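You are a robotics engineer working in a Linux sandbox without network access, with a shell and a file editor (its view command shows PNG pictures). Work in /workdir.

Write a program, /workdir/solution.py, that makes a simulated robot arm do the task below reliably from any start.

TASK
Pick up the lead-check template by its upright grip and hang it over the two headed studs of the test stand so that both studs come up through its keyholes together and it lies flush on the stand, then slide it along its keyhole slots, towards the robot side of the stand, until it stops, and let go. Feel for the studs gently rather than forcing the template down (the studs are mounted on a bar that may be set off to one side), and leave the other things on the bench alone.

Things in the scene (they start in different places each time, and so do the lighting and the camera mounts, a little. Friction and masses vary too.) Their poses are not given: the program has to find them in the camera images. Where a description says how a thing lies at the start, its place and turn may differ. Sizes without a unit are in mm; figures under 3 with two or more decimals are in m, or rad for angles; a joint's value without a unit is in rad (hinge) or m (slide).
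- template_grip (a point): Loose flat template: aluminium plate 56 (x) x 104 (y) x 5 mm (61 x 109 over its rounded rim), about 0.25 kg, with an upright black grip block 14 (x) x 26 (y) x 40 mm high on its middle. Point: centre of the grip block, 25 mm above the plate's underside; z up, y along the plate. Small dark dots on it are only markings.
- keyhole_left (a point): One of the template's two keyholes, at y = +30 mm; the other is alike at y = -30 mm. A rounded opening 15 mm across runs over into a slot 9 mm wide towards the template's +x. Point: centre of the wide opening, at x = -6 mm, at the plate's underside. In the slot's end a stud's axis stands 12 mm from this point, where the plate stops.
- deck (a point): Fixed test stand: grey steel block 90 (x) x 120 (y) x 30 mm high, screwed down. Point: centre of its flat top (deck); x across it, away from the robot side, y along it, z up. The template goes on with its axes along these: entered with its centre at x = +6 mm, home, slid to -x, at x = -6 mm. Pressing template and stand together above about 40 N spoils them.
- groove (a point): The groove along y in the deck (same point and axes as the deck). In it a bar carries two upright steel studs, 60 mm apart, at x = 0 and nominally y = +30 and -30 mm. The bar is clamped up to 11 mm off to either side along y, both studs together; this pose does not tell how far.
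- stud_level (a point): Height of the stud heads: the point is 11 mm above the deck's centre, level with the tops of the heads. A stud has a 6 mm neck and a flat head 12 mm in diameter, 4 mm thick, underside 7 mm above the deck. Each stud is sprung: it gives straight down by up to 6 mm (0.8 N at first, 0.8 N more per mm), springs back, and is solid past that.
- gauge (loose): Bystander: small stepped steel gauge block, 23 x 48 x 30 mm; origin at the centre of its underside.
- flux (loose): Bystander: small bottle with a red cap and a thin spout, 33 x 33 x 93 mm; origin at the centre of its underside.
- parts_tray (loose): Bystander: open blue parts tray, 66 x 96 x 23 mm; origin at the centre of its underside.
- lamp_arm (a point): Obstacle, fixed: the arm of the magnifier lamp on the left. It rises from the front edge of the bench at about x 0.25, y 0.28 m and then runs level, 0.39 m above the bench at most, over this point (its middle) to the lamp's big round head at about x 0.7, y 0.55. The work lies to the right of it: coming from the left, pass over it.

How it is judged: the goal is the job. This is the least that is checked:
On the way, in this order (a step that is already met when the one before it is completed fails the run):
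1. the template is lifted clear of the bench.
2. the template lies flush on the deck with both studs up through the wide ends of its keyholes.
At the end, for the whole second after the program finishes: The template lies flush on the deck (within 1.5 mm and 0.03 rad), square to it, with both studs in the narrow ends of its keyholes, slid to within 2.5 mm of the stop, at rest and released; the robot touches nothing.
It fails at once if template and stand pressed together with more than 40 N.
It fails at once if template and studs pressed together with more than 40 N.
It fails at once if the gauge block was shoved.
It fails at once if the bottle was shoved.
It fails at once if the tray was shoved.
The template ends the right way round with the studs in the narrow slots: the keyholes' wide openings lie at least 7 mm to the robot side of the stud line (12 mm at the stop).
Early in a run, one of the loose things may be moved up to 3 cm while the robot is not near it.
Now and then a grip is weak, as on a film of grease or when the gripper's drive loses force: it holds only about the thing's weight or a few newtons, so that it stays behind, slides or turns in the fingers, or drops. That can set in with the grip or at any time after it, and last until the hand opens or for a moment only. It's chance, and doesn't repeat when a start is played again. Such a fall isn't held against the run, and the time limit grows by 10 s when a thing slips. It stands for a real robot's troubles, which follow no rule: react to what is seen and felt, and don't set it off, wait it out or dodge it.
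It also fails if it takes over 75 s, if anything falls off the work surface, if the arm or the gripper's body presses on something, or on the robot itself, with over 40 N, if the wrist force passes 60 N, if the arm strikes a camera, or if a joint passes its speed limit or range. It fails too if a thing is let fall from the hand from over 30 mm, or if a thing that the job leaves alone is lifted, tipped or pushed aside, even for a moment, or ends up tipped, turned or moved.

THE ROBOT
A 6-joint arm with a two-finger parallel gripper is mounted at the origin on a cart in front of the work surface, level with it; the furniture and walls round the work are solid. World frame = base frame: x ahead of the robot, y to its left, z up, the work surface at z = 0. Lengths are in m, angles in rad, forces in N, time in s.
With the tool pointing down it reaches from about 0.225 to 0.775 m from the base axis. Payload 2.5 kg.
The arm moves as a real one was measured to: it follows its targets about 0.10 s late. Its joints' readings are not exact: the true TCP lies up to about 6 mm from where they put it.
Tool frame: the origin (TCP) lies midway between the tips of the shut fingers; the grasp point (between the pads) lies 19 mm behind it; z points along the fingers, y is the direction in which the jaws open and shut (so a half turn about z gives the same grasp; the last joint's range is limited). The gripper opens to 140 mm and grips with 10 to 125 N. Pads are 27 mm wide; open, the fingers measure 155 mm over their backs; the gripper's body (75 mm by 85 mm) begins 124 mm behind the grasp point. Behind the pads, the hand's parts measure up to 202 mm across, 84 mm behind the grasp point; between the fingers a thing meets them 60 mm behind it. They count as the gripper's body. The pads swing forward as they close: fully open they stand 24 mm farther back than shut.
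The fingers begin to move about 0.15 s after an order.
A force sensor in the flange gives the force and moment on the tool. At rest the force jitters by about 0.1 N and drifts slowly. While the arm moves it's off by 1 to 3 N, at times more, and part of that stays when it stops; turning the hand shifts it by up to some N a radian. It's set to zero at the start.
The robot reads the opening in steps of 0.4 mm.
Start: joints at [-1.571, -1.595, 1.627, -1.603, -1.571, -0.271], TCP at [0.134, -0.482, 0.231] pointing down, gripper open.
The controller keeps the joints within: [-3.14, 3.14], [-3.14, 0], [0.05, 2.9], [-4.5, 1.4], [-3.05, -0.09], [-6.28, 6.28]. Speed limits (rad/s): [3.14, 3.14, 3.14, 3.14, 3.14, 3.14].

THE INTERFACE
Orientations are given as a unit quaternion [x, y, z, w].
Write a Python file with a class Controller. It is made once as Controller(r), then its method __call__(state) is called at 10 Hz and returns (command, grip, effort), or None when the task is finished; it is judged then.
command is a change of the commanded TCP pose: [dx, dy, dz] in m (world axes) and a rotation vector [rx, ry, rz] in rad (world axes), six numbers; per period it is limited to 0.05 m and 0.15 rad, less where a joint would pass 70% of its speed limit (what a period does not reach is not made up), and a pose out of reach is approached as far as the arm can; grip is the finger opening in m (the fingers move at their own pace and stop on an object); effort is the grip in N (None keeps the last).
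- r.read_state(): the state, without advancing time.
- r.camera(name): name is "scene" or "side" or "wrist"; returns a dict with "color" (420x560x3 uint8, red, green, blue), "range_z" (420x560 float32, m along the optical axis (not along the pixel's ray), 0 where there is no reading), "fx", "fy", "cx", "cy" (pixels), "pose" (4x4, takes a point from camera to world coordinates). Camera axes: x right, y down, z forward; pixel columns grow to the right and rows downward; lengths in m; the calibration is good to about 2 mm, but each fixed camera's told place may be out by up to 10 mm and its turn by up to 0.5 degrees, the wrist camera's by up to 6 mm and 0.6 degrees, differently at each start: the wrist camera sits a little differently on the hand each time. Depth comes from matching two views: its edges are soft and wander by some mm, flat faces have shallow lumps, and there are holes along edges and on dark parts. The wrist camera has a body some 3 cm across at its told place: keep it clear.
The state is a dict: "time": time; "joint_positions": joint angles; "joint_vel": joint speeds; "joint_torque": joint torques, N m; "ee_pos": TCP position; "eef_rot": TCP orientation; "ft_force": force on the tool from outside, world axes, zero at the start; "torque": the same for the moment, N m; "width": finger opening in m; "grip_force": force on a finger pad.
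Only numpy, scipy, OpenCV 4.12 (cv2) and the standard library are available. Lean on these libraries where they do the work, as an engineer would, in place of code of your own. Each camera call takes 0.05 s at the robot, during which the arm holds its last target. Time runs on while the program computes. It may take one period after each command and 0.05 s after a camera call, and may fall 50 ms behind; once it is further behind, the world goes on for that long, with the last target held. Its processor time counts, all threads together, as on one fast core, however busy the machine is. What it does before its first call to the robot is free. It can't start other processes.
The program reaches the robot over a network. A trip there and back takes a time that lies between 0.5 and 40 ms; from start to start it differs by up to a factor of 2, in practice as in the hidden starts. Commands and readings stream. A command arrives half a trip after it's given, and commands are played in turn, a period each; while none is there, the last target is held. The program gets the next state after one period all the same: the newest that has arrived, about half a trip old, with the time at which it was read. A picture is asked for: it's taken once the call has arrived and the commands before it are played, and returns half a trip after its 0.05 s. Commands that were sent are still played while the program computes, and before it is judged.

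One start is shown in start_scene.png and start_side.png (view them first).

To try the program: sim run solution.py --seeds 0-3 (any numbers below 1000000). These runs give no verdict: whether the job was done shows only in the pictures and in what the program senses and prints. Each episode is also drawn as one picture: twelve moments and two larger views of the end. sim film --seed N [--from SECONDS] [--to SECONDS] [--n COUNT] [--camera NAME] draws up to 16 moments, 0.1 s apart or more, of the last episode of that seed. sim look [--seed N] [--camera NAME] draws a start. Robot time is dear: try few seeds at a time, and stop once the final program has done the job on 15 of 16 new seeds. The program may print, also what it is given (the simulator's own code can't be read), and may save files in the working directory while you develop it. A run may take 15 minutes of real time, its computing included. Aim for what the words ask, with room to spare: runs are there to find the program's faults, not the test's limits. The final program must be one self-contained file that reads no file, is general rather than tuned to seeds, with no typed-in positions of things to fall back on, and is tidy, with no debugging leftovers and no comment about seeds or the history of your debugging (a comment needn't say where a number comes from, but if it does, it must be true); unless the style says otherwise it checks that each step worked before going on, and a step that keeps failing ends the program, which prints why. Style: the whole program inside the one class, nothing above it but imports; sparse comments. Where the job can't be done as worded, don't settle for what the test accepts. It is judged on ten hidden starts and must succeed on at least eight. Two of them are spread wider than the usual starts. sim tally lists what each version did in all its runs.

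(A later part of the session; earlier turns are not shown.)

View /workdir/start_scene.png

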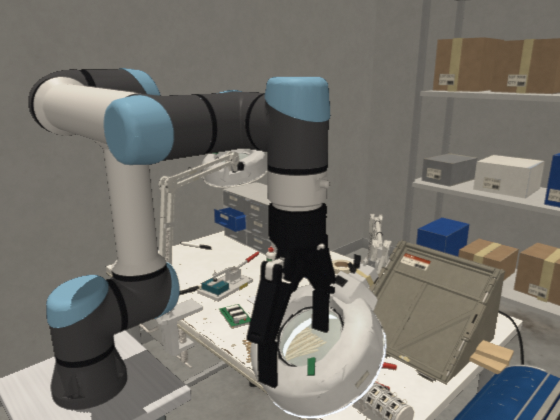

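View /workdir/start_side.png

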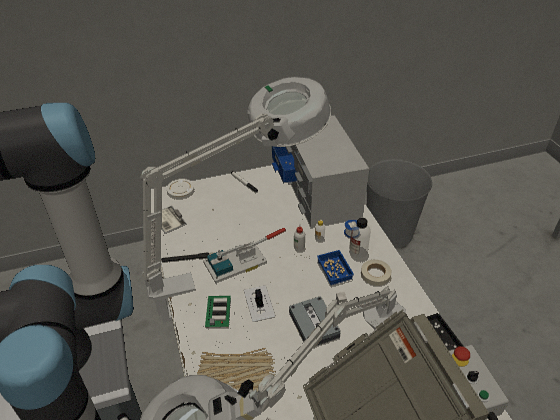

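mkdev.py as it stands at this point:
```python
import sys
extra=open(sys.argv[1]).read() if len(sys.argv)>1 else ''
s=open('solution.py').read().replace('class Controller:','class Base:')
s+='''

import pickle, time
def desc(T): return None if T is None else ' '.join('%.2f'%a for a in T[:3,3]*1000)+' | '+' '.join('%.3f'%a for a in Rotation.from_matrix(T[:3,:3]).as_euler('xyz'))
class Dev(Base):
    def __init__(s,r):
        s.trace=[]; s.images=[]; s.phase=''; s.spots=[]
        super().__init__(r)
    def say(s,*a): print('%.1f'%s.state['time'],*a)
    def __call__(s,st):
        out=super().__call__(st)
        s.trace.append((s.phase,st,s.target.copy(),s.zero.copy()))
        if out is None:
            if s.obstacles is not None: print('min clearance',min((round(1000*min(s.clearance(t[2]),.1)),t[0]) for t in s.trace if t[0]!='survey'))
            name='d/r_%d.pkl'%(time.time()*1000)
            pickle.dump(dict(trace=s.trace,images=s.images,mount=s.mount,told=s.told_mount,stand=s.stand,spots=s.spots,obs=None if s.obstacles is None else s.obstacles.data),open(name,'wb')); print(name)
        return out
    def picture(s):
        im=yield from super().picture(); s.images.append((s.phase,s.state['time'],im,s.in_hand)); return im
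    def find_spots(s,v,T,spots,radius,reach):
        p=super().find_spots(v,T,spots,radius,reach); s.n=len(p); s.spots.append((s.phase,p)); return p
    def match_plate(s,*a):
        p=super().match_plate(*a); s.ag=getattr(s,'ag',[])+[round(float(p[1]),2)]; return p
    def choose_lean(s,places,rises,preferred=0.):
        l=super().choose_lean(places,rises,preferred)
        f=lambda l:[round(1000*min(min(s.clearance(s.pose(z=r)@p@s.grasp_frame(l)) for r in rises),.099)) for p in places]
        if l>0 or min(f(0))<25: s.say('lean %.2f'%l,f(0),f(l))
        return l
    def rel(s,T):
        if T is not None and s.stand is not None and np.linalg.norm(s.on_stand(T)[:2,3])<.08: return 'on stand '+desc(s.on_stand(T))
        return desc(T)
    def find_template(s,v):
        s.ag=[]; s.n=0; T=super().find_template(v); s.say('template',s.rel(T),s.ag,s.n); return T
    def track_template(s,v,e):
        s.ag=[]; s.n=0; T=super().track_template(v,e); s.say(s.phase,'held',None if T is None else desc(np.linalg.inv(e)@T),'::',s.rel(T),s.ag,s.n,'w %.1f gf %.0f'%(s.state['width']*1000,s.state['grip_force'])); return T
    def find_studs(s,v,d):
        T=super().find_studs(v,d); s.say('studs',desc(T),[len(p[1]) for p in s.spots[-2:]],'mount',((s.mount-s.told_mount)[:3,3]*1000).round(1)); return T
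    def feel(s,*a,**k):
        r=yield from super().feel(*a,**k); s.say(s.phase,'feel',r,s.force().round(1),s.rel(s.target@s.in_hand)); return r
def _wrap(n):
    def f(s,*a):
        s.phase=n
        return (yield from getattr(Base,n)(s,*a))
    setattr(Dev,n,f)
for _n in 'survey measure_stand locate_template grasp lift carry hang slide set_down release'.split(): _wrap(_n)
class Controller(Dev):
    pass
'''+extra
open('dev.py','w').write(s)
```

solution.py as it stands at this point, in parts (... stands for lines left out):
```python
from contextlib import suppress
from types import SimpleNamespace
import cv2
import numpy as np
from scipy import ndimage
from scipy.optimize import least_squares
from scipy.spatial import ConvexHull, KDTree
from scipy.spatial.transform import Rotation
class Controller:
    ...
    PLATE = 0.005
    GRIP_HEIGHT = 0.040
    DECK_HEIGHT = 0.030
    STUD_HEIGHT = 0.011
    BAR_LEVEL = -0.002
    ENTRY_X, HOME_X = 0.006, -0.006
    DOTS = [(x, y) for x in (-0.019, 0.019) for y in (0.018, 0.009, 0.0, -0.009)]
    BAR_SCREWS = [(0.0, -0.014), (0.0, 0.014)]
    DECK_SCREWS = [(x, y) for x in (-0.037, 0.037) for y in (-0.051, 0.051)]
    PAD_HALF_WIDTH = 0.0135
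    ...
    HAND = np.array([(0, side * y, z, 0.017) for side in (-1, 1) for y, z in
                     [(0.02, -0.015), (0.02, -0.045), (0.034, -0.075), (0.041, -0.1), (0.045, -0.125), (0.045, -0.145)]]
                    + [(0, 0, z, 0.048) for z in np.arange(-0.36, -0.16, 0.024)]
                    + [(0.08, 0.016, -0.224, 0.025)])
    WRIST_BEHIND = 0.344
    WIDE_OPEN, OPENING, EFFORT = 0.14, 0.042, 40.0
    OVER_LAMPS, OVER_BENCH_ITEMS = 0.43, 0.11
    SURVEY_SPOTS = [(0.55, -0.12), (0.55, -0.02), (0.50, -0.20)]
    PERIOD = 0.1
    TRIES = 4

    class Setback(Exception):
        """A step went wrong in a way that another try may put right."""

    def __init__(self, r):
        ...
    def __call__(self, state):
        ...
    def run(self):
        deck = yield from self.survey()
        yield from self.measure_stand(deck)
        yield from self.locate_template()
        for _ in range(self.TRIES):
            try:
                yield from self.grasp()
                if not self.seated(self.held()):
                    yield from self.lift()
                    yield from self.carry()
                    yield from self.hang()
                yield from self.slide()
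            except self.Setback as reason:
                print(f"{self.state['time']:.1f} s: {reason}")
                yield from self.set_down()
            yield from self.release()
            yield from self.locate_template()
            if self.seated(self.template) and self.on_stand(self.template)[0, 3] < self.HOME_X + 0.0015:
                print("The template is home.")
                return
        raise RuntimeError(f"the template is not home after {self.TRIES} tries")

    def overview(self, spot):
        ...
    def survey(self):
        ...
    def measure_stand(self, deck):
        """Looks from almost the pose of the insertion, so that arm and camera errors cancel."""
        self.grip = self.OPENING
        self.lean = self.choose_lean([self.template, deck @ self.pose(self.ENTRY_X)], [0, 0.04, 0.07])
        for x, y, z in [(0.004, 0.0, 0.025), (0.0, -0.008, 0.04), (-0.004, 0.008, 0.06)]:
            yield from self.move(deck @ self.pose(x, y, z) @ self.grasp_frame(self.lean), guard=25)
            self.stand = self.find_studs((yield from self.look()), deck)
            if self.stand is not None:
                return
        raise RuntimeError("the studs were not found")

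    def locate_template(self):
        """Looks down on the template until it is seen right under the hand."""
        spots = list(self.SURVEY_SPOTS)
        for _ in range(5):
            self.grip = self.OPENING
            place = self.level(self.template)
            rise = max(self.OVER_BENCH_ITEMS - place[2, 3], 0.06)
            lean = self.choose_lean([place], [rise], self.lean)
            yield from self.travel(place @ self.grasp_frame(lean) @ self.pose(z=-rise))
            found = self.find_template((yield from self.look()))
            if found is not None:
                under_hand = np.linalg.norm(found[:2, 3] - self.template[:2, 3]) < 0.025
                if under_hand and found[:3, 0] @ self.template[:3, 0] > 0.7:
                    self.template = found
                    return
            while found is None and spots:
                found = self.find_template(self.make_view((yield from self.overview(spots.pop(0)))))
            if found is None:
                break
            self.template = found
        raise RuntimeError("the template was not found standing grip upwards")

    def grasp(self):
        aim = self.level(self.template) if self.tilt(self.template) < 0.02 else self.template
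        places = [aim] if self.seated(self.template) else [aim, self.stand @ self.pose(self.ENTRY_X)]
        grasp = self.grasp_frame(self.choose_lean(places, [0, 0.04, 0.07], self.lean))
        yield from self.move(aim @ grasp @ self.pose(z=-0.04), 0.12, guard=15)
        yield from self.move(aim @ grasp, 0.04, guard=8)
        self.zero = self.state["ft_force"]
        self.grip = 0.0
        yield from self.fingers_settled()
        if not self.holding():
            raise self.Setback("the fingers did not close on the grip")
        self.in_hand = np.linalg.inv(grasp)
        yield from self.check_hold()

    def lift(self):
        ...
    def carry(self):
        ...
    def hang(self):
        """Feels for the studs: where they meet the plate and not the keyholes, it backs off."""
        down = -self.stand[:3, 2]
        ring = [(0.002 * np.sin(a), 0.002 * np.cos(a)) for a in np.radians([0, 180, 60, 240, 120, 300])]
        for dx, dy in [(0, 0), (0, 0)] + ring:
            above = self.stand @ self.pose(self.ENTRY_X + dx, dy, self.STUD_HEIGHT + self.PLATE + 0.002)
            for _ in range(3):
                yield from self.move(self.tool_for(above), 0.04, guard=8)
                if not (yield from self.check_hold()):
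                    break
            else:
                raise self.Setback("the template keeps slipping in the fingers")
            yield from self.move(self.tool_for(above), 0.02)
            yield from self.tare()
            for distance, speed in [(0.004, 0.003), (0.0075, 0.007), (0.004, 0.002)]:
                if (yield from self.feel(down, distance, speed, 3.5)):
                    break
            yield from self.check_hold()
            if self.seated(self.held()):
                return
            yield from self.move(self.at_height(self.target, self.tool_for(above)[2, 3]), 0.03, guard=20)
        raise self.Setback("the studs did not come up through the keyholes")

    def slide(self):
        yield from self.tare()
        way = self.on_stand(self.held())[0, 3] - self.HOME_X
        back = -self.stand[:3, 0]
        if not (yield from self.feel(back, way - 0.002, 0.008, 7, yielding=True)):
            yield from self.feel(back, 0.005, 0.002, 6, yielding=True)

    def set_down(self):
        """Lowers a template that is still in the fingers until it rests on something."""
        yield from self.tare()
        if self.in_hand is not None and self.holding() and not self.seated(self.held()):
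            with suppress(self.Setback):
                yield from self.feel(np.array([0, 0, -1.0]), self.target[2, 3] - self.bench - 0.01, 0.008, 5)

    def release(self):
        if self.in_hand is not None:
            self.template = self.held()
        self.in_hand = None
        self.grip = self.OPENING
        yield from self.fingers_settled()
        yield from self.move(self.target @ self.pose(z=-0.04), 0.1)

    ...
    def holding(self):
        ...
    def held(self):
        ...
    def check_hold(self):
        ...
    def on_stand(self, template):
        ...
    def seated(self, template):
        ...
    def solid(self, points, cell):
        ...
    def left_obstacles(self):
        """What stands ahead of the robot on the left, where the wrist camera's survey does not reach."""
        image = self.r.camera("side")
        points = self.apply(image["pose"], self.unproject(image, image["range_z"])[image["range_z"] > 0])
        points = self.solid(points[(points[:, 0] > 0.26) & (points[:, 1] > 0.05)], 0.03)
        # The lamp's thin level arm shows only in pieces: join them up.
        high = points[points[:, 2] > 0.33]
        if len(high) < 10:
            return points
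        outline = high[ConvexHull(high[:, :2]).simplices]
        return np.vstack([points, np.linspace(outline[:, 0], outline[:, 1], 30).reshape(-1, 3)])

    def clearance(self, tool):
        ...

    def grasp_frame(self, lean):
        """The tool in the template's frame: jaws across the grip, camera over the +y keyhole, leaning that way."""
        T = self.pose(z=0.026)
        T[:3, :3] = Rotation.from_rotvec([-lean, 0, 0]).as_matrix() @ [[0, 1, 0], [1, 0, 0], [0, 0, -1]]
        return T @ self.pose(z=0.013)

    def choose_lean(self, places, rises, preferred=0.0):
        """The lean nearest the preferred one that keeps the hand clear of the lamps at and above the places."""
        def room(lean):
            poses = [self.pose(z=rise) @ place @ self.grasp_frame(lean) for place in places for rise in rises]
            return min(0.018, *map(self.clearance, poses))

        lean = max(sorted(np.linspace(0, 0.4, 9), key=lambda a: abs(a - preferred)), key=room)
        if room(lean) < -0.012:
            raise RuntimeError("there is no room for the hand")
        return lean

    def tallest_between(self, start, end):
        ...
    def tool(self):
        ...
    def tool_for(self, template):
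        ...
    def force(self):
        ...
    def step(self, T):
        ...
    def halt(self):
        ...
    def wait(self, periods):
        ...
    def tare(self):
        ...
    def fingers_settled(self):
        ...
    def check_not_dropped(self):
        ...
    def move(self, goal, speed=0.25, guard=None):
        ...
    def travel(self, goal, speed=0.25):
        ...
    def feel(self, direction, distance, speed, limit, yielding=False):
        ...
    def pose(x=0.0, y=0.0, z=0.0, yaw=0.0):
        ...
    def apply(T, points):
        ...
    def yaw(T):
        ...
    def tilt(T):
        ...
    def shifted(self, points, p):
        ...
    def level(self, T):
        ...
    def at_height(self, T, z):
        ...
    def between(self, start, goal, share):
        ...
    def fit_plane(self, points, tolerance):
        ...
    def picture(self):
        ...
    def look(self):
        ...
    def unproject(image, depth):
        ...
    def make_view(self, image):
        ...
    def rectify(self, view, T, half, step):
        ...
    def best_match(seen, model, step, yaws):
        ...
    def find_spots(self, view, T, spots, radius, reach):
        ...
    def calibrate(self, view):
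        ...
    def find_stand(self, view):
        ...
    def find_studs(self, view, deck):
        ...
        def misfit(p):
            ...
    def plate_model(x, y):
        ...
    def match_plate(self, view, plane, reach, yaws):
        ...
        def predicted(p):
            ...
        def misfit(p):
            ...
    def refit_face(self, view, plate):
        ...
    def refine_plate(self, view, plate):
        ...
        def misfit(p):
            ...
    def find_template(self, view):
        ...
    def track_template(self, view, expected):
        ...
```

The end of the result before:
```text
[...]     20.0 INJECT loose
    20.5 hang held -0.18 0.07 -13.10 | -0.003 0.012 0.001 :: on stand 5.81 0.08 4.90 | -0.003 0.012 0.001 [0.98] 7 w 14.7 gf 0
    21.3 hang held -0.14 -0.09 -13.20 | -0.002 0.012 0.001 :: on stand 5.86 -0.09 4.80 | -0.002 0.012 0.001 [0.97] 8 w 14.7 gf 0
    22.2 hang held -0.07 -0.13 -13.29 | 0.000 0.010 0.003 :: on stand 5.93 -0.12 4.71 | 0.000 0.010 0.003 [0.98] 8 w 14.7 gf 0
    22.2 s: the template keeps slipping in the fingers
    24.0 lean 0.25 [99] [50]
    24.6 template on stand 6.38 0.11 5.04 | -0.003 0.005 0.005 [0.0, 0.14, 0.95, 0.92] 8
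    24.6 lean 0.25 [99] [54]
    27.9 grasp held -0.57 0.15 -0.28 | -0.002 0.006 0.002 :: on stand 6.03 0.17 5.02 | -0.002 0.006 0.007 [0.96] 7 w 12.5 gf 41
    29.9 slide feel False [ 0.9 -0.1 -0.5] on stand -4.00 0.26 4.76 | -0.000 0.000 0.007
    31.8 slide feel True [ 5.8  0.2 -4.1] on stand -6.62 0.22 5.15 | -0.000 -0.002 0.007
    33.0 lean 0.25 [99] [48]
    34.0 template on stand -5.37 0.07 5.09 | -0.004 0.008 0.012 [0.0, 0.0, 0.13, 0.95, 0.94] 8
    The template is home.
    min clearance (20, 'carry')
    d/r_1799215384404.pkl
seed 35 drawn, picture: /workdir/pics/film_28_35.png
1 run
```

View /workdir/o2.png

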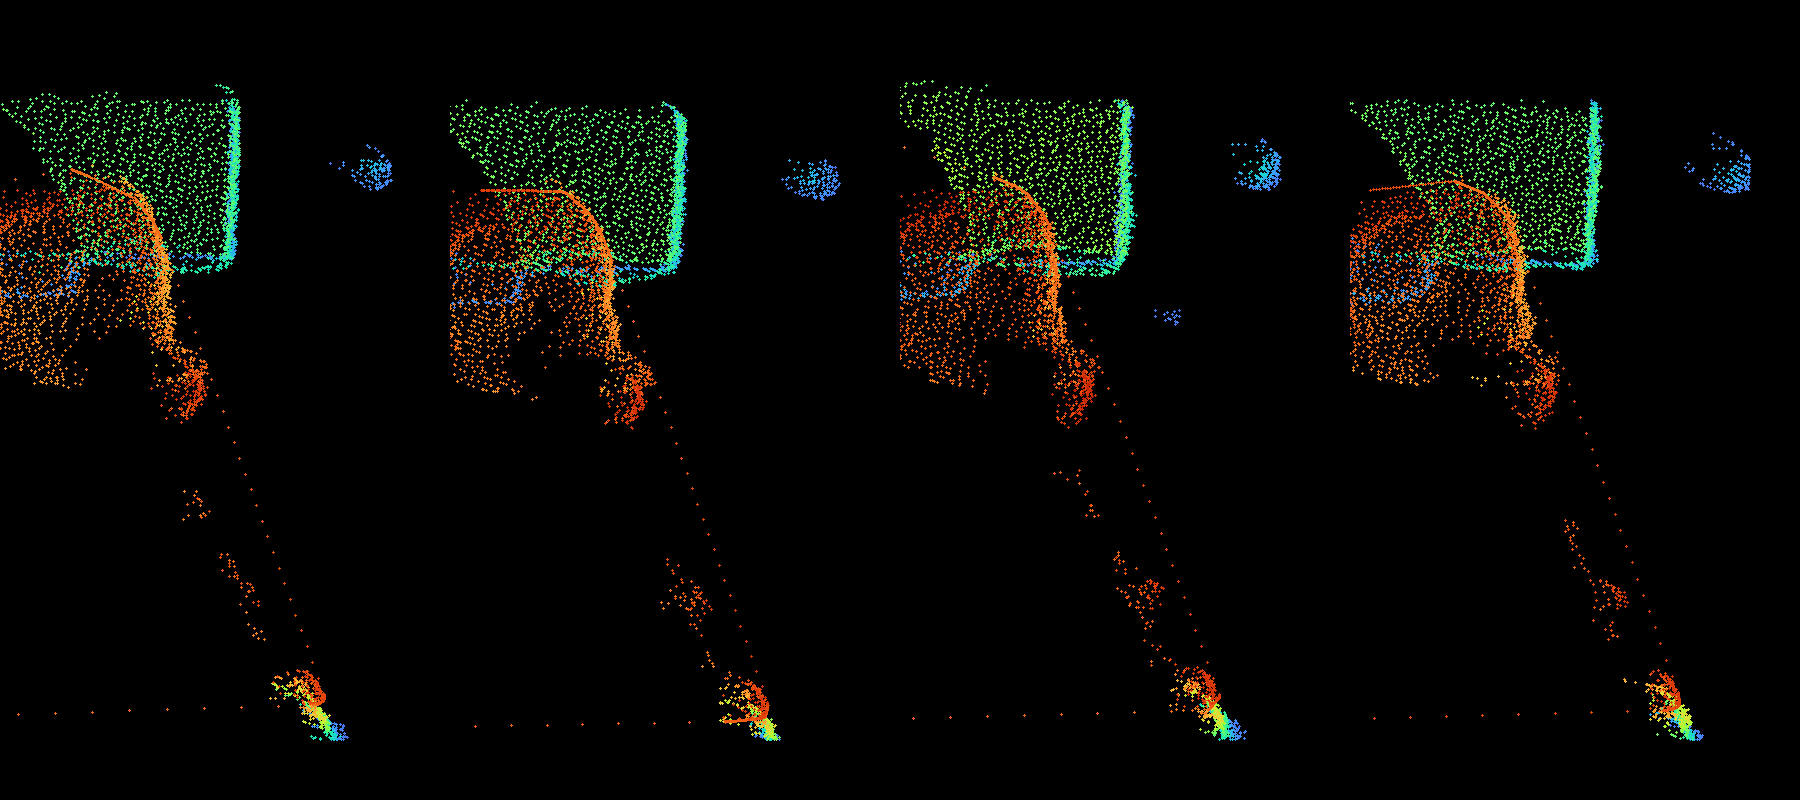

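```bash
cd /workdir; python3 - <<'E'
s=open('solution.py').read()
def rep(a,b):
    global s
    assert s.count(a)==1,(s.count(a),a); s=s.replace(a,b)
def between(a,b,new):
    global s
    i=s.index(a); j=s.index(b); s=s[:i]+new+s[j:]
rep("points = self.solid(points[(points[:, 0] > 0.26) & (points[:, 1] > 0.05)], 0.03)","points = self.solid(points[((points[:, :2] > [0.26, 0.05]) & (points[:, :2] < [0.9, 0.6])).all(1)], 0.03)")
between("        yield from self.tare()\n        if self.in_hand is not None and self.holding()","    def release",'''        yield from self.tare()
        if self.in_hand is not None and self.holding() and not self.seated(self.held()):
            gap = self.held()[2, 3] - self.PLATE - self.bench
            with suppress(self.Setback):
                yield from self.feel(np.array([0, 0, -1.0]), gap + 0.002, 0.008, 5)

''')
rep('''                if not (yield from self.check_hold()):
                    break
''','''                if not (yield from self.check_hold()):
                    break
                if self.seated(self.held()):
                    return
''')
rep('''        if not (yield from self.feel(back, way - 0.002, 0.008, 7, yielding=True)):
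            yield from self.feel(back, 0.005, 0.002, 6, yielding=True)
''','''        for distance, speed in [(way - 0.002, 0.008), (0.006, 0.002)]:
            if (yield from self.feel(back, distance, speed, 6, yielding=True)):
                return
        raise self.Setback("the end of the slots was not felt")
''')
rep('''            rise = max(self.OVER_BENCH_ITEMS - place[2, 3], 0.06)
            lean = self.choose_lean([place], [rise], self.lean)
            yield from self.travel(place @ self.grasp_frame(lean) @ self.pose(z=-rise))
''','''            back = max(self.OVER_BENCH_ITEMS - place[2, 3], 0.06)
            lean = self.choose_lean([place], [0], back)
            yield from self.travel(place @ self.grasp_frame(lean) @ self.pose(z=-back))
''')
rep("[0, 0.04, 0.07], self.lean))","self.RISES))")
rep("[0, 0.04, 0.07])","self.RISES)")
rep("    SURVEY_SPOTS =","    RISES = (0.0, 0.04, 0.07)\n    SURVEY_SPOTS =")
between("    def choose_lean","        if room(lean)",'''    def choose_lean(self, places, rises, back=0.0):
        """The lean nearest the usual one that keeps the hand clear of the lamps at and above the places."""
        def room(lean):
            hand = self.grasp_frame(lean) @ self.pose(z=-back)
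            return min(0.018, *[self.clearance(self.pose(z=rise) @ place @ hand) for place in places for rise in rises])

        lean = max(sorted(np.linspace(0, 0.45, 10), key=lambda a: abs(a - self.lean)), key=room)
''')
rep('''            if self.seated(self.template) and self.on_stand(self.template)[0, 3] < self.HOME_X + 0.0015:
                print("The template is home.")
''','''            short = self.on_stand(self.template)[0, 3] - self.HOME_X
            if self.seated(self.template) and short < 0.0015:
                print(f"The template lies flush on the deck, {abs(short) * 1000:.1f} mm from its stop.")
''')
open('solution.py','w').write(s)
E
sed -i 's/preferred=0\.)/back=0.)/; s/rises,preferred)/rises,back)/' mkdev.py; cat solution.py; awk 'length>120' solution.py
```

```text
from contextlib import suppress
from types import SimpleNamespace

import cv2
import numpy as np
from scipy import ndimage
from scipy.optimize import least_squares
from scipy.spatial import ConvexHull, KDTree
from scipy.spatial.transform import Rotation


class Controller:
    """Hangs the keyhole template on the studs of the test stand.

    Poses are 4x4 matrices. The template's frame is at the centre of the plate's top
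    face; the stand's frame is on the deck, midway between the studs.
    """

    PLATE = 0.005
    GRIP_HEIGHT = 0.040
    DECK_HEIGHT = 0.030
    STUD_HEIGHT = 0.011
    BAR_LEVEL = -0.002
    ENTRY_X, HOME_X = 0.006, -0.006
    DOTS = [(x, y) for x in (-0.019, 0.019) for y in (0.018, 0.009, 0.0, -0.009)]
    BAR_SCREWS = [(0.0, -0.014), (0.0, 0.014)]
    DECK_SCREWS = [(x, y) for x in (-0.037, 0.037) for y in (-0.051, 0.051)]
    PAD_HALF_WIDTH = 0.0135
    # Spheres round the hand, in the tool frame: x, y, z, radius.
    HAND = np.array([(0, side * y, z, 0.017) for side in (-1, 1) for y, z in
                     [(0.02, -0.015), (0.02, -0.045), (0.034, -0.075), (0.041, -0.1), (0.045, -0.125), (0.045, -0.145)]]
                    + [(0, 0, z, 0.048) for z in np.arange(-0.36, -0.16, 0.024)]
                    + [(0.08, 0.016, -0.224, 0.025)])
    WRIST_BEHIND = 0.344
    WIDE_OPEN, OPENING, EFFORT = 0.14, 0.042, 40.0
    OVER_LAMPS, OVER_BENCH_ITEMS = 0.43, 0.11
    RISES = (0.0, 0.04, 0.07)
    SURVEY_SPOTS = [(0.55, -0.12), (0.55, -0.02), (0.50, -0.20)]
    PERIOD = 0.1
    TRIES = 4

    class Setback(Exception):
        """A step went wrong in a way that another try may put right."""

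    def __init__(self, r):
        cv2.setNumThreads(1)
        self.r = r
        self.rng = np.random.default_rng(0)
        self.state = r.read_state()
        self.target = self.tool()
        self.told_mount = np.linalg.inv(self.target) @ r.camera("wrist")["pose"]
        self.mount = self.told_mount.copy()
        self.grip = self.WIDE_OPEN
        self.zero = np.zeros(3)
        self.stand = self.template = self.in_hand = self.bench = self.obstacles = None
        self.lean = 0.0
        self.steps = self.run()

    def __call__(self, state):
        self.state = state
        try:
            return next(self.steps), self.grip, self.EFFORT
        except StopIteration:
            return None
        except (RuntimeError, self.Setback) as reason:
            print("Giving up:", reason)
            return None

    # ---- the job ----

    def run(self):
        deck = yield from self.survey()
        yield from self.measure_stand(deck)
        yield from self.locate_template()
        for _ in range(self.TRIES):
            try:
                yield from self.grasp()
                if not self.seated(self.held()):
                    yield from self.lift()
                    yield from self.carry()
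                    yield from self.hang()
                yield from self.slide()
            except self.Setback as reason:
                print(f"{self.state['time']:.1f} s: {reason}")
                yield from self.set_down()
            yield from self.release()
            yield from self.locate_template()
            short = self.on_stand(self.template)[0, 3] - self.HOME_X
            if self.seated(self.template) and short < 0.0015:
                print(f"The template lies flush on the deck, {abs(short) * 1000:.1f} mm from its stop.")
                return
        raise RuntimeError(f"the template is not home after {self.TRIES} tries")

    def overview(self, spot):
        yield from self.travel(self.at_height(self.pose(*spot) @ self.grasp_frame(0), self.OVER_LAMPS), 0.35)
        self.grip = self.WIDE_OPEN
        yield from self.wait(2)
        return (yield from self.picture())

    def survey(self):
        """Finds the template and the deck from high above the bench."""
        left = self.left_obstacles()
        yield from self.move(self.at_height(self.target, self.OVER_LAMPS))
        for spot in self.SURVEY_SPOTS:
            image = yield from self.overview(spot)
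            self.calibrate(self.make_view(image))
            view = self.make_view(image)
            self.template, deck = self.find_template(view), self.find_stand(view)
            if self.template is not None and deck is not None:
                self.obstacles = KDTree(np.vstack([self.solid(view.points[view.valid & ~view.hand], 0.01), left]))
                self.bench = deck[2, 3] - self.DECK_HEIGHT
                # Which way round it lies is settled from close by.
                self.template = self.template @ self.pose(yaw=np.pi * (self.template[0, 0] < 0))
                return deck
        raise RuntimeError("the template and the stand were not both found")

    def measure_stand(self, deck):
        """Looks from almost the pose of the insertion, so that arm and camera errors cancel."""
        self.grip = self.OPENING
        self.lean = self.choose_lean([self.template, deck @ self.pose(self.ENTRY_X)], self.RISES)
        for x, y, z in [(0.004, 0.0, 0.025), (0.0, -0.008, 0.04), (-0.004, 0.008, 0.06)]:
            yield from self.move(deck @ self.pose(x, y, z) @ self.grasp_frame(self.lean), guard=25)
            self.stand = self.find_studs((yield from self.look()), deck)
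            if self.stand is not None:
                return
        raise RuntimeError("the studs were not found")

    def locate_template(self):
        """Looks down on the template until it is seen right under the hand."""
        spots = list(self.SURVEY_SPOTS)
        for _ in range(5):
            self.grip = self.OPENING
            place = self.level(self.template)
            back = max(self.OVER_BENCH_ITEMS - place[2, 3], 0.06)
            lean = self.choose_lean([place], [0], back)
            yield from self.travel(place @ self.grasp_frame(lean) @ self.pose(z=-back))
            found = self.find_template((yield from self.look()))
            if found is not None:
                under_hand = np.linalg.norm(found[:2, 3] - self.template[:2, 3]) < 0.025
                if under_hand and found[:3, 0] @ self.template[:3, 0] > 0.7:
                    self.template = found
                    return
            while found is None and spots:
                found = self.find_template(self.make_view((yield from self.overview(spots.pop(0)))))
            if found is None:
                break
            self.template = found
        raise RuntimeError("the template was not found standing grip upwards")

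    def grasp(self):
        aim = self.level(self.template) if self.tilt(self.template) < 0.02 else self.template
        places = [aim] if self.seated(self.template) else [aim, self.stand @ self.pose(self.ENTRY_X)]
        grasp = self.grasp_frame(self.choose_lean(places, self.RISES))
        yield from self.move(aim @ grasp @ self.pose(z=-0.04), 0.12, guard=15)
        yield from self.move(aim @ grasp, 0.04, guard=8)
        self.zero = self.state["ft_force"]
        self.grip = 0.0
        yield from self.fingers_settled()
        if not self.holding():
            raise self.Setback("the fingers did not close on the grip")
        self.in_hand = np.linalg.inv(grasp)
        yield from self.check_hold()

    def lift(self):
        # A plate that has fallen over one stud comes off it only by the keyhole's wide end.
        heads = self.apply(np.linalg.inv(self.on_stand(self.held())), [[0, y, self.STUD_HEIGHT] for y in (-0.03, 0.03)])
        for x, y, z in heads:
            dx, dy = x + self.ENTRY_X, y - np.copysign(0.03, y)
            if z > 0 and -0.006 < dx < 0.014 and abs(dy) < 0.006:
                yield from self.move(self.tool_for(self.held() @ self.pose(dx, dy)), 0.01, guard=15)
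                break
        yield from self.move(self.tool_for(self.held() @ self.pose(z=0.014)), 0.025, guard=15)
        if (yield from self.check_hold()):
            raise self.Setback("the template slipped as it was lifted")

    def carry(self):
        """Carries high enough to clear the studs however far the grip may slide in the fingers."""
        start, end = self.held(), self.stand @ self.pose(self.ENTRY_X)
        height = max(self.stand[2, 3] + self.STUD_HEIGHT, self.tallest_between(start, end)) + self.PLATE + 0.03
        yield from self.move(self.tool_for(self.at_height(start, max(height, start[2, 3]))), 0.12, guard=20)
        yield from self.move(self.tool_for(self.at_height(end, height)), 0.2, guard=20)
        yield from self.check_hold()

    def hang(self):
        """Feels for the studs: where they meet the plate and not the keyholes, it backs off."""
        down = -self.stand[:3, 2]
        ring = [(0.002 * np.sin(a), 0.002 * np.cos(a)) for a in np.radians([0, 180, 60, 240, 120, 300])]
        for dx, dy in [(0, 0), (0, 0)] + ring:
            above = self.stand @ self.pose(self.ENTRY_X + dx, dy, self.STUD_HEIGHT + self.PLATE + 0.002)
            for _ in range(3):
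                yield from self.move(self.tool_for(above), 0.04, guard=8)
                if not (yield from self.check_hold()):
                    break
                if self.seated(self.held()):
                    return
            else:
                raise self.Setback("the template keeps slipping in the fingers")
            yield from self.move(self.tool_for(above), 0.02)
            yield from self.tare()
            for distance, speed in [(0.004, 0.003), (0.0075, 0.007), (0.004, 0.002)]:
                if (yield from self.feel(down, distance, speed, 3.5)):
                    break
            yield from self.check_hold()
            if self.seated(self.held()):
                return
            yield from self.move(self.at_height(self.target, self.tool_for(above)[2, 3]), 0.03, guard=20)
        raise self.Setback("the studs did not come up through the keyholes")

    def slide(self):
        yield from self.tare()
        way = self.on_stand(self.held())[0, 3] - self.HOME_X
        back = -self.stand[:3, 0]
        for distance, speed in [(way - 0.002, 0.008), (0.006, 0.002)]:
            if (yield from self.feel(back, distance, speed, 6, yielding=True)):
                return
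        raise self.Setback("the end of the slots was not felt")

    def set_down(self):
        """Lowers a template that is still in the fingers until it rests on something."""
        yield from self.tare()
        if self.in_hand is not None and self.holding() and not self.seated(self.held()):
            gap = self.held()[2, 3] - self.PLATE - self.bench
            with suppress(self.Setback):
                yield from self.feel(np.array([0, 0, -1.0]), gap + 0.002, 0.008, 5)

    def release(self):
        if self.in_hand is not None:
            self.template = self.held()
        self.in_hand = None
        self.grip = self.OPENING
        yield from self.fingers_settled()
        yield from self.move(self.target @ self.pose(z=-0.04), 0.1)

    # ---- checks ----

    def holding(self):
        return 0.008 < self.state["width"] < 0.019

    def held(self):
        return self.target @ self.in_hand

    def check_hold(self):
        """Measures the template in the hand. Returns whether it has shifted there."""
        view = yield from self.look()
        before = view.tool @ self.in_hand
        seen = self.track_template(view, before)
        if seen is None:
            raise self.Setback("the template is not where the hand should hold it")
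        change = np.linalg.inv(before) @ seen
        if self.tilt(change) < 0.012:  # within the depth image's noise
            seen = before @ self.level(change)
        self.in_hand = np.linalg.inv(view.tool) @ seen
        return self.tilt(change) > 0.025 or np.linalg.norm(change[:3, 3]) > 0.0015

    def on_stand(self, template):
        return np.linalg.inv(self.stand) @ template

    def seated(self, template):
        """Whether the plate lies flush on the deck with both studs through it."""
        T = self.on_stand(template)
        return (abs(T[0, 3]) < 0.012 and abs(T[1, 3]) < 0.005 and abs(T[2, 3] - self.PLATE) < 0.0012
                and abs(self.yaw(T)) < 0.15 and self.tilt(T) < 0.028)

    # ---- keeping clear ----

    def solid(self, points, cell):
        """The points that stand tall, without stray readings, and more for their unseen undersides."""
        points = points[(points[:, 2] > 0.06) & (points[:, 2] < self.OVER_LAMPS)]
        _, index, counts = np.unique(np.floor(points / cell).astype(int) @ [1, 1000, 1000000],
                                     return_inverse=True, return_counts=True)
        points = points[counts[index] >= 12][::2]
        return np.vstack([points, points[points[:, 2] > 0.13] - [0, 0, 0.03]])

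    def left_obstacles(self):
        """What stands ahead of the robot on the left, where the wrist camera's survey does not reach."""
        image = self.r.camera("side")
        points = self.apply(image["pose"], self.unproject(image, image["range_z"])[image["range_z"] > 0])
        points = self.solid(points[((points[:, :2] > [0.26, 0.05]) & (points[:, :2] < [0.9, 0.6])).all(1)], 0.03)
        # The lamp's thin level arm shows only in pieces: join them up.
        high = points[points[:, 2] > 0.33]
        if len(high) < 10:
            return points
        outline = high[ConvexHull(high[:, :2]).simplices]
        return np.vstack([points, np.linspace(outline[:, 0], outline[:, 1], 30).reshape(-1, 3)])

    def clearance(self, tool):
        wrist = tool[:3, 3] - self.WRIST_BEHIND * tool[:3, 2]
        towards_base = -np.r_[wrist[:2], 0] / np.hypot(*wrist[:2])
        centres = np.vstack([self.apply(tool, self.HAND[:, :3]), wrist + np.outer([0.05, 0.1], towards_base)])
        return np.min(self.obstacles.query(centres, distance_upper_bound=0.1)[0] - np.r_[self.HAND[:, 3], 0.06, 0.07])

    def grasp_frame(self, lean):
        """The tool in the template's frame: jaws across the grip, camera over the +y keyhole, leaning that way."""
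        T = self.pose(z=0.026)
        T[:3, :3] = Rotation.from_rotvec([-lean, 0, 0]).as_matrix() @ [[0, 1, 0], [1, 0, 0], [0, 0, -1]]
        return T @ self.pose(z=0.013)

    def choose_lean(self, places, rises, back=0.0):
        """The lean nearest the usual one that keeps the hand clear of the lamps at and above the places."""
        def room(lean):
            hand = self.grasp_frame(lean) @ self.pose(z=-back)
            return min(0.018, *[self.clearance(self.pose(z=rise) @ place @ hand) for place in places for rise in rises])

        lean = max(sorted(np.linspace(0, 0.45, 10), key=lambda a: abs(a - self.lean)), key=room)
        if room(lean) < -0.012:
            raise RuntimeError("there is no room for the hand")
        return lean

    def tallest_between(self, start, end):
        """Height of the tallest thing on the bench that the carried plate could pass over."""
        a, way = start[:2, 3], end[:2, 3] - start[:2, 3]
        points = self.obstacles.data[self.obstacles.data[:, 2] < 0.1]
        along = np.clip((points[:, :2] - a) @ way / (way @ way + 1e-9), 0, 1)
< truncated lines 314-422 >
..., 1))

    def shifted(self, points, p):
        """Points in a plane, moved by x, y, yaw."""
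        return points @ self.pose(yaw=p[2])[:2, :2].T + p[:2]

    def level(self, T):
        return self.pose(*T[:3, 3], self.yaw(T))

    def at_height(self, T, z):
        return self.pose(z=z - T[2, 3]) @ T

    def between(self, start, goal, share):
        turn = Rotation.from_matrix(goal[:3, :3] @ start[:3, :3].T).as_rotvec()
        T = self.pose(*start[:3, 3] + share * (goal[:3, 3] - start[:3, 3]))
        T[:3, :3] = Rotation.from_rotvec(share * turn).as_matrix() @ start[:3, :3]
        return T

    def fit_plane(self, points, tolerance):
        """Pose on the dominant plane, z upwards, or None."""
        if len(points) < 40:
            return None
        points = points[:: max(1, len(points) // 3000)]
        a, b, c = points[self.rng.integers(len(points), size=(3, 80))]
        normals = np.cross(b - a, c - a)
        normals /= np.linalg.norm(normals, axis=1, keepdims=True) + 1e-15
        near = np.abs(points @ normals.T - (a * normals).sum(1)) < tolerance
        inliers = near[:, np.argmax(near.sum(0) * normals.any(1))]
        for _ in range(3):
            centre = points[inliers].mean(0)
            normal = np.linalg.eigh(np.cov(points[inliers].T))[1][:, 0]
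            inliers = np.abs((points - centre) @ normal) < tolerance
        T = self.pose(*centre)
        T[:3, :3] = Rotation.align_vectors(normal * np.copysign(1, normal[2]), [0, 0, 1])[0].as_matrix()
        return T

    # ---- wrist camera ----

    def picture(self):
        yield from self.wait(3)
        return self.r.camera("wrist")

    def look(self):
        view = self.make_view((yield from self.picture()))
        # The robot drops any part of a command that it cannot carry out.
        if self.in_hand is None and np.linalg.norm(view.tool[:3, 3] - self.target[:3, 3]) > 0.003:
            self.target = view.tool
        return view

    @staticmethod
    def unproject(image, depth):
        v, u = np.indices(depth.shape)
        return np.stack([(u - image["cx"]) / image["fx"] * depth, (v - image["cy"]) / image["fy"] * depth, depth], -1)

    def make_view(self, image):
        tool = image["pose"] @ np.linalg.inv(self.told_mount)
        camera = tool @ self.mount
        depth = image["range_z"]
        valid = depth > 0
        depth = depth[tuple(ndimage.distance_transform_edt(~valid, return_distances=False, return_indices=True))]
        local = self.unproject(image, depth)
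        in_tool = self.apply(self.mount, local)
        hand = (in_tool[..., 2] < 0.002) & (in_tool[..., 0] < 0.03)
        hand = ndimage.binary_dilation(hand, iterations=3)
        return SimpleNamespace(
            tool=tool, camera=camera, points=self.apply(camera, local), in_tool=in_tool, valid=valid, hand=hand,
            grey=cv2.cvtColor(image["color"], cv2.COLOR_RGB2GRAY).astype(np.float32),
            focal=np.array([image["fx"], image["fy"]]), centre=np.array([image["cx"], image["cy"]]))

    def rectify(self, view, T, half, step):
        """The view on a grid in T's xy plane: x, y, height above the plane (NaN if unseen), grey."""
        n = int(round(half / step))
        x, y = np.meshgrid(*[np.arange(-n, n + 1) * step] * 2)
        local = self.apply(np.linalg.inv(view.camera) @ T, np.stack([x, y, 0 * x], -1))
        pixels = (local[..., :2] / local[..., 2:] * view.focal + view.centre).astype(np.float32)
        height = ((view.points - T[:3, 3]) @ T[:3, 2]).astype(np.float32)
        height[view.hand] = np.nan
        height = cv2.remap(height, pixels, None, cv2.INTER_LINEAR, borderValue=np.nan)
        return x, y, height, cv2.remap(view.grey, pixels, None, cv2.INTER_CUBIC)

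    @staticmethod
    def best_match(seen, model, step, yaws):
        """Score, x, y and yaw of the best place for a model on a grid; both are centred on their origins."""
        middle, margin = [(len(model) - 1) / 2] * 2, (len(seen) - len(model)) / 2
        trials = []
        for yaw in yaws:
            turned = cv2.warpAffine(model, cv2.getRotationMatrix2D(middle, -np.degrees(yaw), 1), model.shape)
            _, score, _, (j, i) = cv2.minMaxLoc(cv2.matchTemplate(seen, turned, cv2.TM_CCORR))
            trials.append((score, (j - margin) * step, (i - margin) * step, yaw))
        return max(trials)

    def find_spots(self, view, T, spots, radius, reach):
        """Centres of dark discs expected at `spots` in T's plane, as (expected, seen) pairs."""
        step = radius / 6
        n = int((radius + 0.0016) / step)
        distance = np.hypot(*np.mgrid[-n:n + 1, -n:n + 1]) * step
        disc = np.clip((distance - radius) / 0.001, -0.5, 0.5).astype(np.float32)
        pairs = []
        for spot in spots:
            x, y, height, grey = self.rectify(view, T @ self.pose(*spot), n * step + reach, step)
            score = cv2.matchTemplate(np.log(np.maximum(grey, 0) + 8), disc, cv2.TM_CCOEFF_NORMED)
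            i, j = np.unravel_index(np.argmax(score), score.shape)
            inside = 0 < i < len(score) - 1 and 0 < j < len(score) - 1
            if not inside or score[i, j] < 0.7 or not abs(height[i + n, j + n]) < 0.006:
                continue
            shift = [(a - c) / (2 * (a - 2 * b + c)) for a, b, c in (score[i, j - 1:j + 2], score[i - 1:i + 2, j])]
            pairs.append((spot, np.add(spot, [x[i + n, j + n], y[i + n, j + n]]) + np.multiply(shift, step)))
        return np.array(pairs).reshape(-1, 2, 2)

    def calibrate(self, view):
        """Corrects the camera's mount: its tilt from the bench, its place from the finger pads."""
        low = view.valid & ~view.hand & (np.abs(view.points[..., 2]) < 0.02)
        bench = self.fit_plane(view.points[low], 0.003)
        if bench is None or self.tilt(bench) > 0.05:
            raise RuntimeError("the bench is not in view")
        points = view.in_tool[view.valid & view.hand]
        turn = view.tool[:3, :3].T @ bench[:3, :3].T @ view.tool[:3, :3]
        points = (points - self.mount[:3, 3]) @ turn.T + self.mount[:3, 3]
        self.mount[:3, :3] = turn @ self.mount[:3, :3]
        pads = points[(points[:, 2] > -0.07) & (points[:, 2] < -0.04) & (np.abs(points[:, 0]) < 0.03)]
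        edges = []
        for pad in (pads[pads[:, 1] > 0], pads[pads[:, 1] < 0]):
            if len(pad) < 40:
                raise RuntimeError("the fingers are not in view")
            front = np.percentile(pad[:, 0], 75)
            edges.append([front, np.median(pad[pad[:, 0] > front - 0.002, 1])])
        self.mount[:2, 3] -= np.mean(edges, 0) - [self.PAD_HALF_WIDTH, 0]

    # ---- the stand ----

    def find_stand(self, view):
        """Rough pose of the deck: a flat 90 x 120 mm top, 30 mm above the bench."""
        bench = np.median(view.points[..., 2][np.abs(view.points[..., 2]) < 0.012])
        origin = self.pose(*view.camera[:2, 3], bench + self.DECK_HEIGHT)
        step = 0.002
        _, _, height, _ = self.rectify(view, origin, 0.36, step)
        seen = (np.abs(height) < 0.005).astype(np.float32) - (height < -0.008)
        x, y = np.meshgrid(*[np.arange(-48, 49) * step] * 2)
        rim = np.maximum(np.abs(x) - 0.045, np.abs(y) - 0.060)
        model = (rim < 0).astype(np.float32) - ((rim > 0.002) & (rim < 0.016))
        score, x, y, yaw = self.best_match(seen, model, step, np.radians(np.arange(-60, 61, 3)))
        return origin @ self.pose(x, y, 0, yaw) if score > 0.65 * np.abs(model).sum() else None

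    def find_studs(self, view, deck):
        """The stand's frame from a close view: stud heads in depth, refined on the dark screws."""
        x, y, height, _ = self.rectify(view, deck, 0.055, 0.001)
        flat = (np.abs(x) > 0.014) & (np.abs(x) < 0.038) & (np.abs(y) < 0.045) & (np.abs(height) < 0.008)
        if flat.sum() < 300:
            return None
        deck = deck @ self.pose(z=np.median(height[flat]))
        x, y, height, _ = self.rectify(view, deck @ self.pose(z=self.STUD_HEIGHT), 0.06, 0.0005)
        labels, count = ndimage.label((np.abs(height) < 0.005) & (np.abs(x) < 0.02))
        blobs = [labels == k for k in range(1, count + 1)]
        heads = [(x[blob].mean(), y[blob].mean()) for blob in blobs if 70 < blob.sum() * 0.25 < 170]
        if len(heads) != 2:
            return None
        span = np.subtract(heads[1], heads[0])
        if abs(np.linalg.norm(span) - 0.060) > 0.003:
            return None
        rough = deck @ self.pose(*np.mean(heads, 0), 0, np.arctan2(-span[0], span[1]))
        offset = (np.linalg.inv(rough) @ deck)[1, 3]
        bar = self.find_spots(view, rough @ self.pose(z=self.BAR_LEVEL), self.BAR_SCREWS, 0.0045, 0.003)
        corners = self.find_spots(view, rough, np.add(self.DECK_SCREWS, [0, offset]), 0.0045, 0.005)
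        ends = np.array([[0, -0.03], [0, 0.03]])

        def misfit(p):
            return np.concatenate([(self.shifted(ends, p) - ends) / 0.0006,
                                   (self.shifted(bar[:, 0], p) - bar[:, 1]) / 0.0002,
                                   (self.shifted(corners[:, 0] + [0, p[3]], p) - corners[:, 1]) / 0.0003]).ravel()

        p = least_squares(misfit, np.zeros(4), loss="soft_l1").x
        return rough @ self.pose(p[0], p[1], 0, p[2])

    # ---- the template ----

    @staticmethod
    def plate_model(x, y):
        """+1 on the plate, -1 in the keyholes and in a band round the rim, 0 elsewhere."""
        rim = np.maximum(np.abs(x) - 0.0295, np.abs(y) - 0.0535)
        wide = 0.0078 - np.hypot(x + 0.006, np.abs(y) - 0.030)
        slot = np.minimum(0.0045 - np.abs(np.abs(y) - 0.030), 0.0075 - np.abs(x - 0.0015))
        outside = np.maximum(rim, np.maximum(wide, slot))
        return np.clip(-outside / 0.001, -1, 1) * np.clip((0.009 - rim) / 0.002, 0, 1)

    def match_plate(self, view, plane, reach, yaws):
        """Fits the plate's outline within a plane. Returns its pose and the share of it that agrees."""
        step, half = 0.0015, 0.072
        x, y, height, _ = self.rectify(view, plane, half + reach, step)
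        seen = np.where(height < 0.003, np.clip(height / 0.002 + 1.25, -1, 1), 0).astype(np.float32)
        n = (len(x) - 1) // 2 - int(round(half / step))
        model = self.plate_model(x[n:-n, n:-n], y[n:-n, n:-n]).astype(np.float32)
        start = np.array(self.best_match(seen, model, step, yaws)[1:])
        x, y, seen = x[seen != 0], y[seen != 0], seen[seen != 0]
        if len(seen) < 400:
            return None, 0.0

        def predicted(p):
            c, s = np.cos(p[2]), np.sin(p[2])
            return self.plate_model(c * (x - p[0]) + s * (y - p[1]), c * (y - p[1]) - s * (x - p[0]))

        def misfit(p):
            expected = predicted(p)
            return np.abs(expected) * seen - expected

        starts = [start, start + [0, 0, np.pi]] if np.ptp(yaws) > 2 else [start]
        fits = [least_squares(misfit, p, x_scale=[0.001, 0.001, 0.02], max_nfev=12) for p in starts]
        p = min(fits, key=lambda fit: fit.cost).x
        expected = predicted(p)
        agreement = min(np.mean(seen[part] * expected[part] > 0) if part.sum() > 100 else 0.0
                        for part in (expected > 0.5, expected < -0.5))
        return plane @ self.pose(p[0], p[1], 0, p[2]), agreement

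    def refit_face(self, view, plate):
        """The plate's pose, with its plane fitted to its own face."""
        local = self.apply(np.linalg.inv(plate), view.points[view.valid & ~view.hand])
        face = (np.abs(local[:, 0]) < 0.026) & (np.abs(local[:, 1]) < 0.050) & (np.abs(local[:, 2]) < 0.004)
        face &= (np.abs(local[:, 0]) > 0.016) | (np.abs(local[:, 1]) > 0.041)
        plane = self.fit_plane(local[face], 0.002)
        if plane is None:
            return plate
        plane[:3, 3] = plane[:3, 2] * (plane[:3, 2] @ plane[:3, 3])
        return plate @ plane

    def refine_plate(self, view, plate):
        """The plate's pose, refined on its dots, and how many of them were seen."""
        plate = self.refit_face(view, plate)
        dots = self.find_spots(view, plate, self.DOTS, 0.0012, 0.003)

        def misfit(p):
            error = self.shifted(dots[:, 0], p) - dots[:, 1]
            return np.r_[error.ravel() / 0.00015, p / [0.0007, 0.0007, 0.012]]

        x, y, yaw = least_squares(misfit, np.zeros(3), loss="soft_l1").x
        return plate @ self.pose(x, y, 0, yaw), len(dots)

    def find_template(self, view):
        """Pose of the loose template: a slim dark block standing on a plate of the right outline."""
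        height = view.points[..., 2].astype(np.float32)
        pixel = (view.camera[2, 3] - 0.04) / view.focal[0]
        size = int(0.040 / pixel) | 1
        proud = cv2.morphologyEx(height, cv2.MORPH_TOPHAT, np.ones((size, size), np.uint8)) > 0.02
        dark = view.grey < 0.7 * np.percentile(view.grey, 80)
        blocks = ndimage.binary_opening(proud & dark & ~view.hand & (height > 0.02) & (height < 0.1))
        labels, count = ndimage.label(blocks)
        areas = np.bincount(labels.ravel())[1:] * pixel ** 2
        points = view.points[view.valid & ~view.hand]
        best, most = None, 0.86
        for label in np.flatnonzero((areas > 1e-4) & (areas < 1.6e-3)) + 1:
            block = view.points[labels == label]
            top = np.median(block[block[:, 2] > np.percentile(block[:, 2], 90) - 0.008], 0)
            distance = np.linalg.norm(points - top, axis=1)
            plane = self.fit_plane(points[(distance > 0.040) & (distance < 0.049)], 0.002)
            if plane is None or self.tilt(plane) > 0.9:
                continue
            rise = (top - plane[:3, 3]) @ plane[:3, 2]
            if abs(rise - self.GRIP_HEIGHT) > 0.008:
                continue
            plane[:3, 3] = top - rise * plane[:3, 2]
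            plate, agreement = self.match_plate(view, plane, 0.012, np.radians(np.arange(0, 180, 6)))
            if agreement > 0.55:
                plate, agreement = self.match_plate(view, self.refit_face(view, plate), 0.003, [0, np.pi])
            if agreement > 0.65:
                plate, dots = self.refine_plate(view, plate)
                score = agreement + 0.04 * min(dots, 5)
                if score > most:
                    best, most = plate, score
        return best

    def track_template(self, view, expected):
        """Pose of the template in the fingers, from the half of it that the camera sees."""
        local = self.apply(np.linalg.inv(expected), view.points[view.valid & ~view.hand])
        near = (np.abs(local[:, 0]) < 0.026) & (np.abs(local[:, 1] - 0.03) < 0.018) & (np.abs(local[:, 2]) < 0.035)
        plane = self.fit_plane(local[near], 0.0015)
        if plane is None or self.tilt(plane) > 0.7:
            return None
        plane[:3, 3] = plane[:3, 2] * (plane[:3, 2] @ plane[:3, 3])
        plate, agreement = self.match_plate(view, expected @ plane, 0.015, [-0.08, 0.0, 0.08])
        return self.refine_plate(view, plate)[0] if agreement > 0.75 else None
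```

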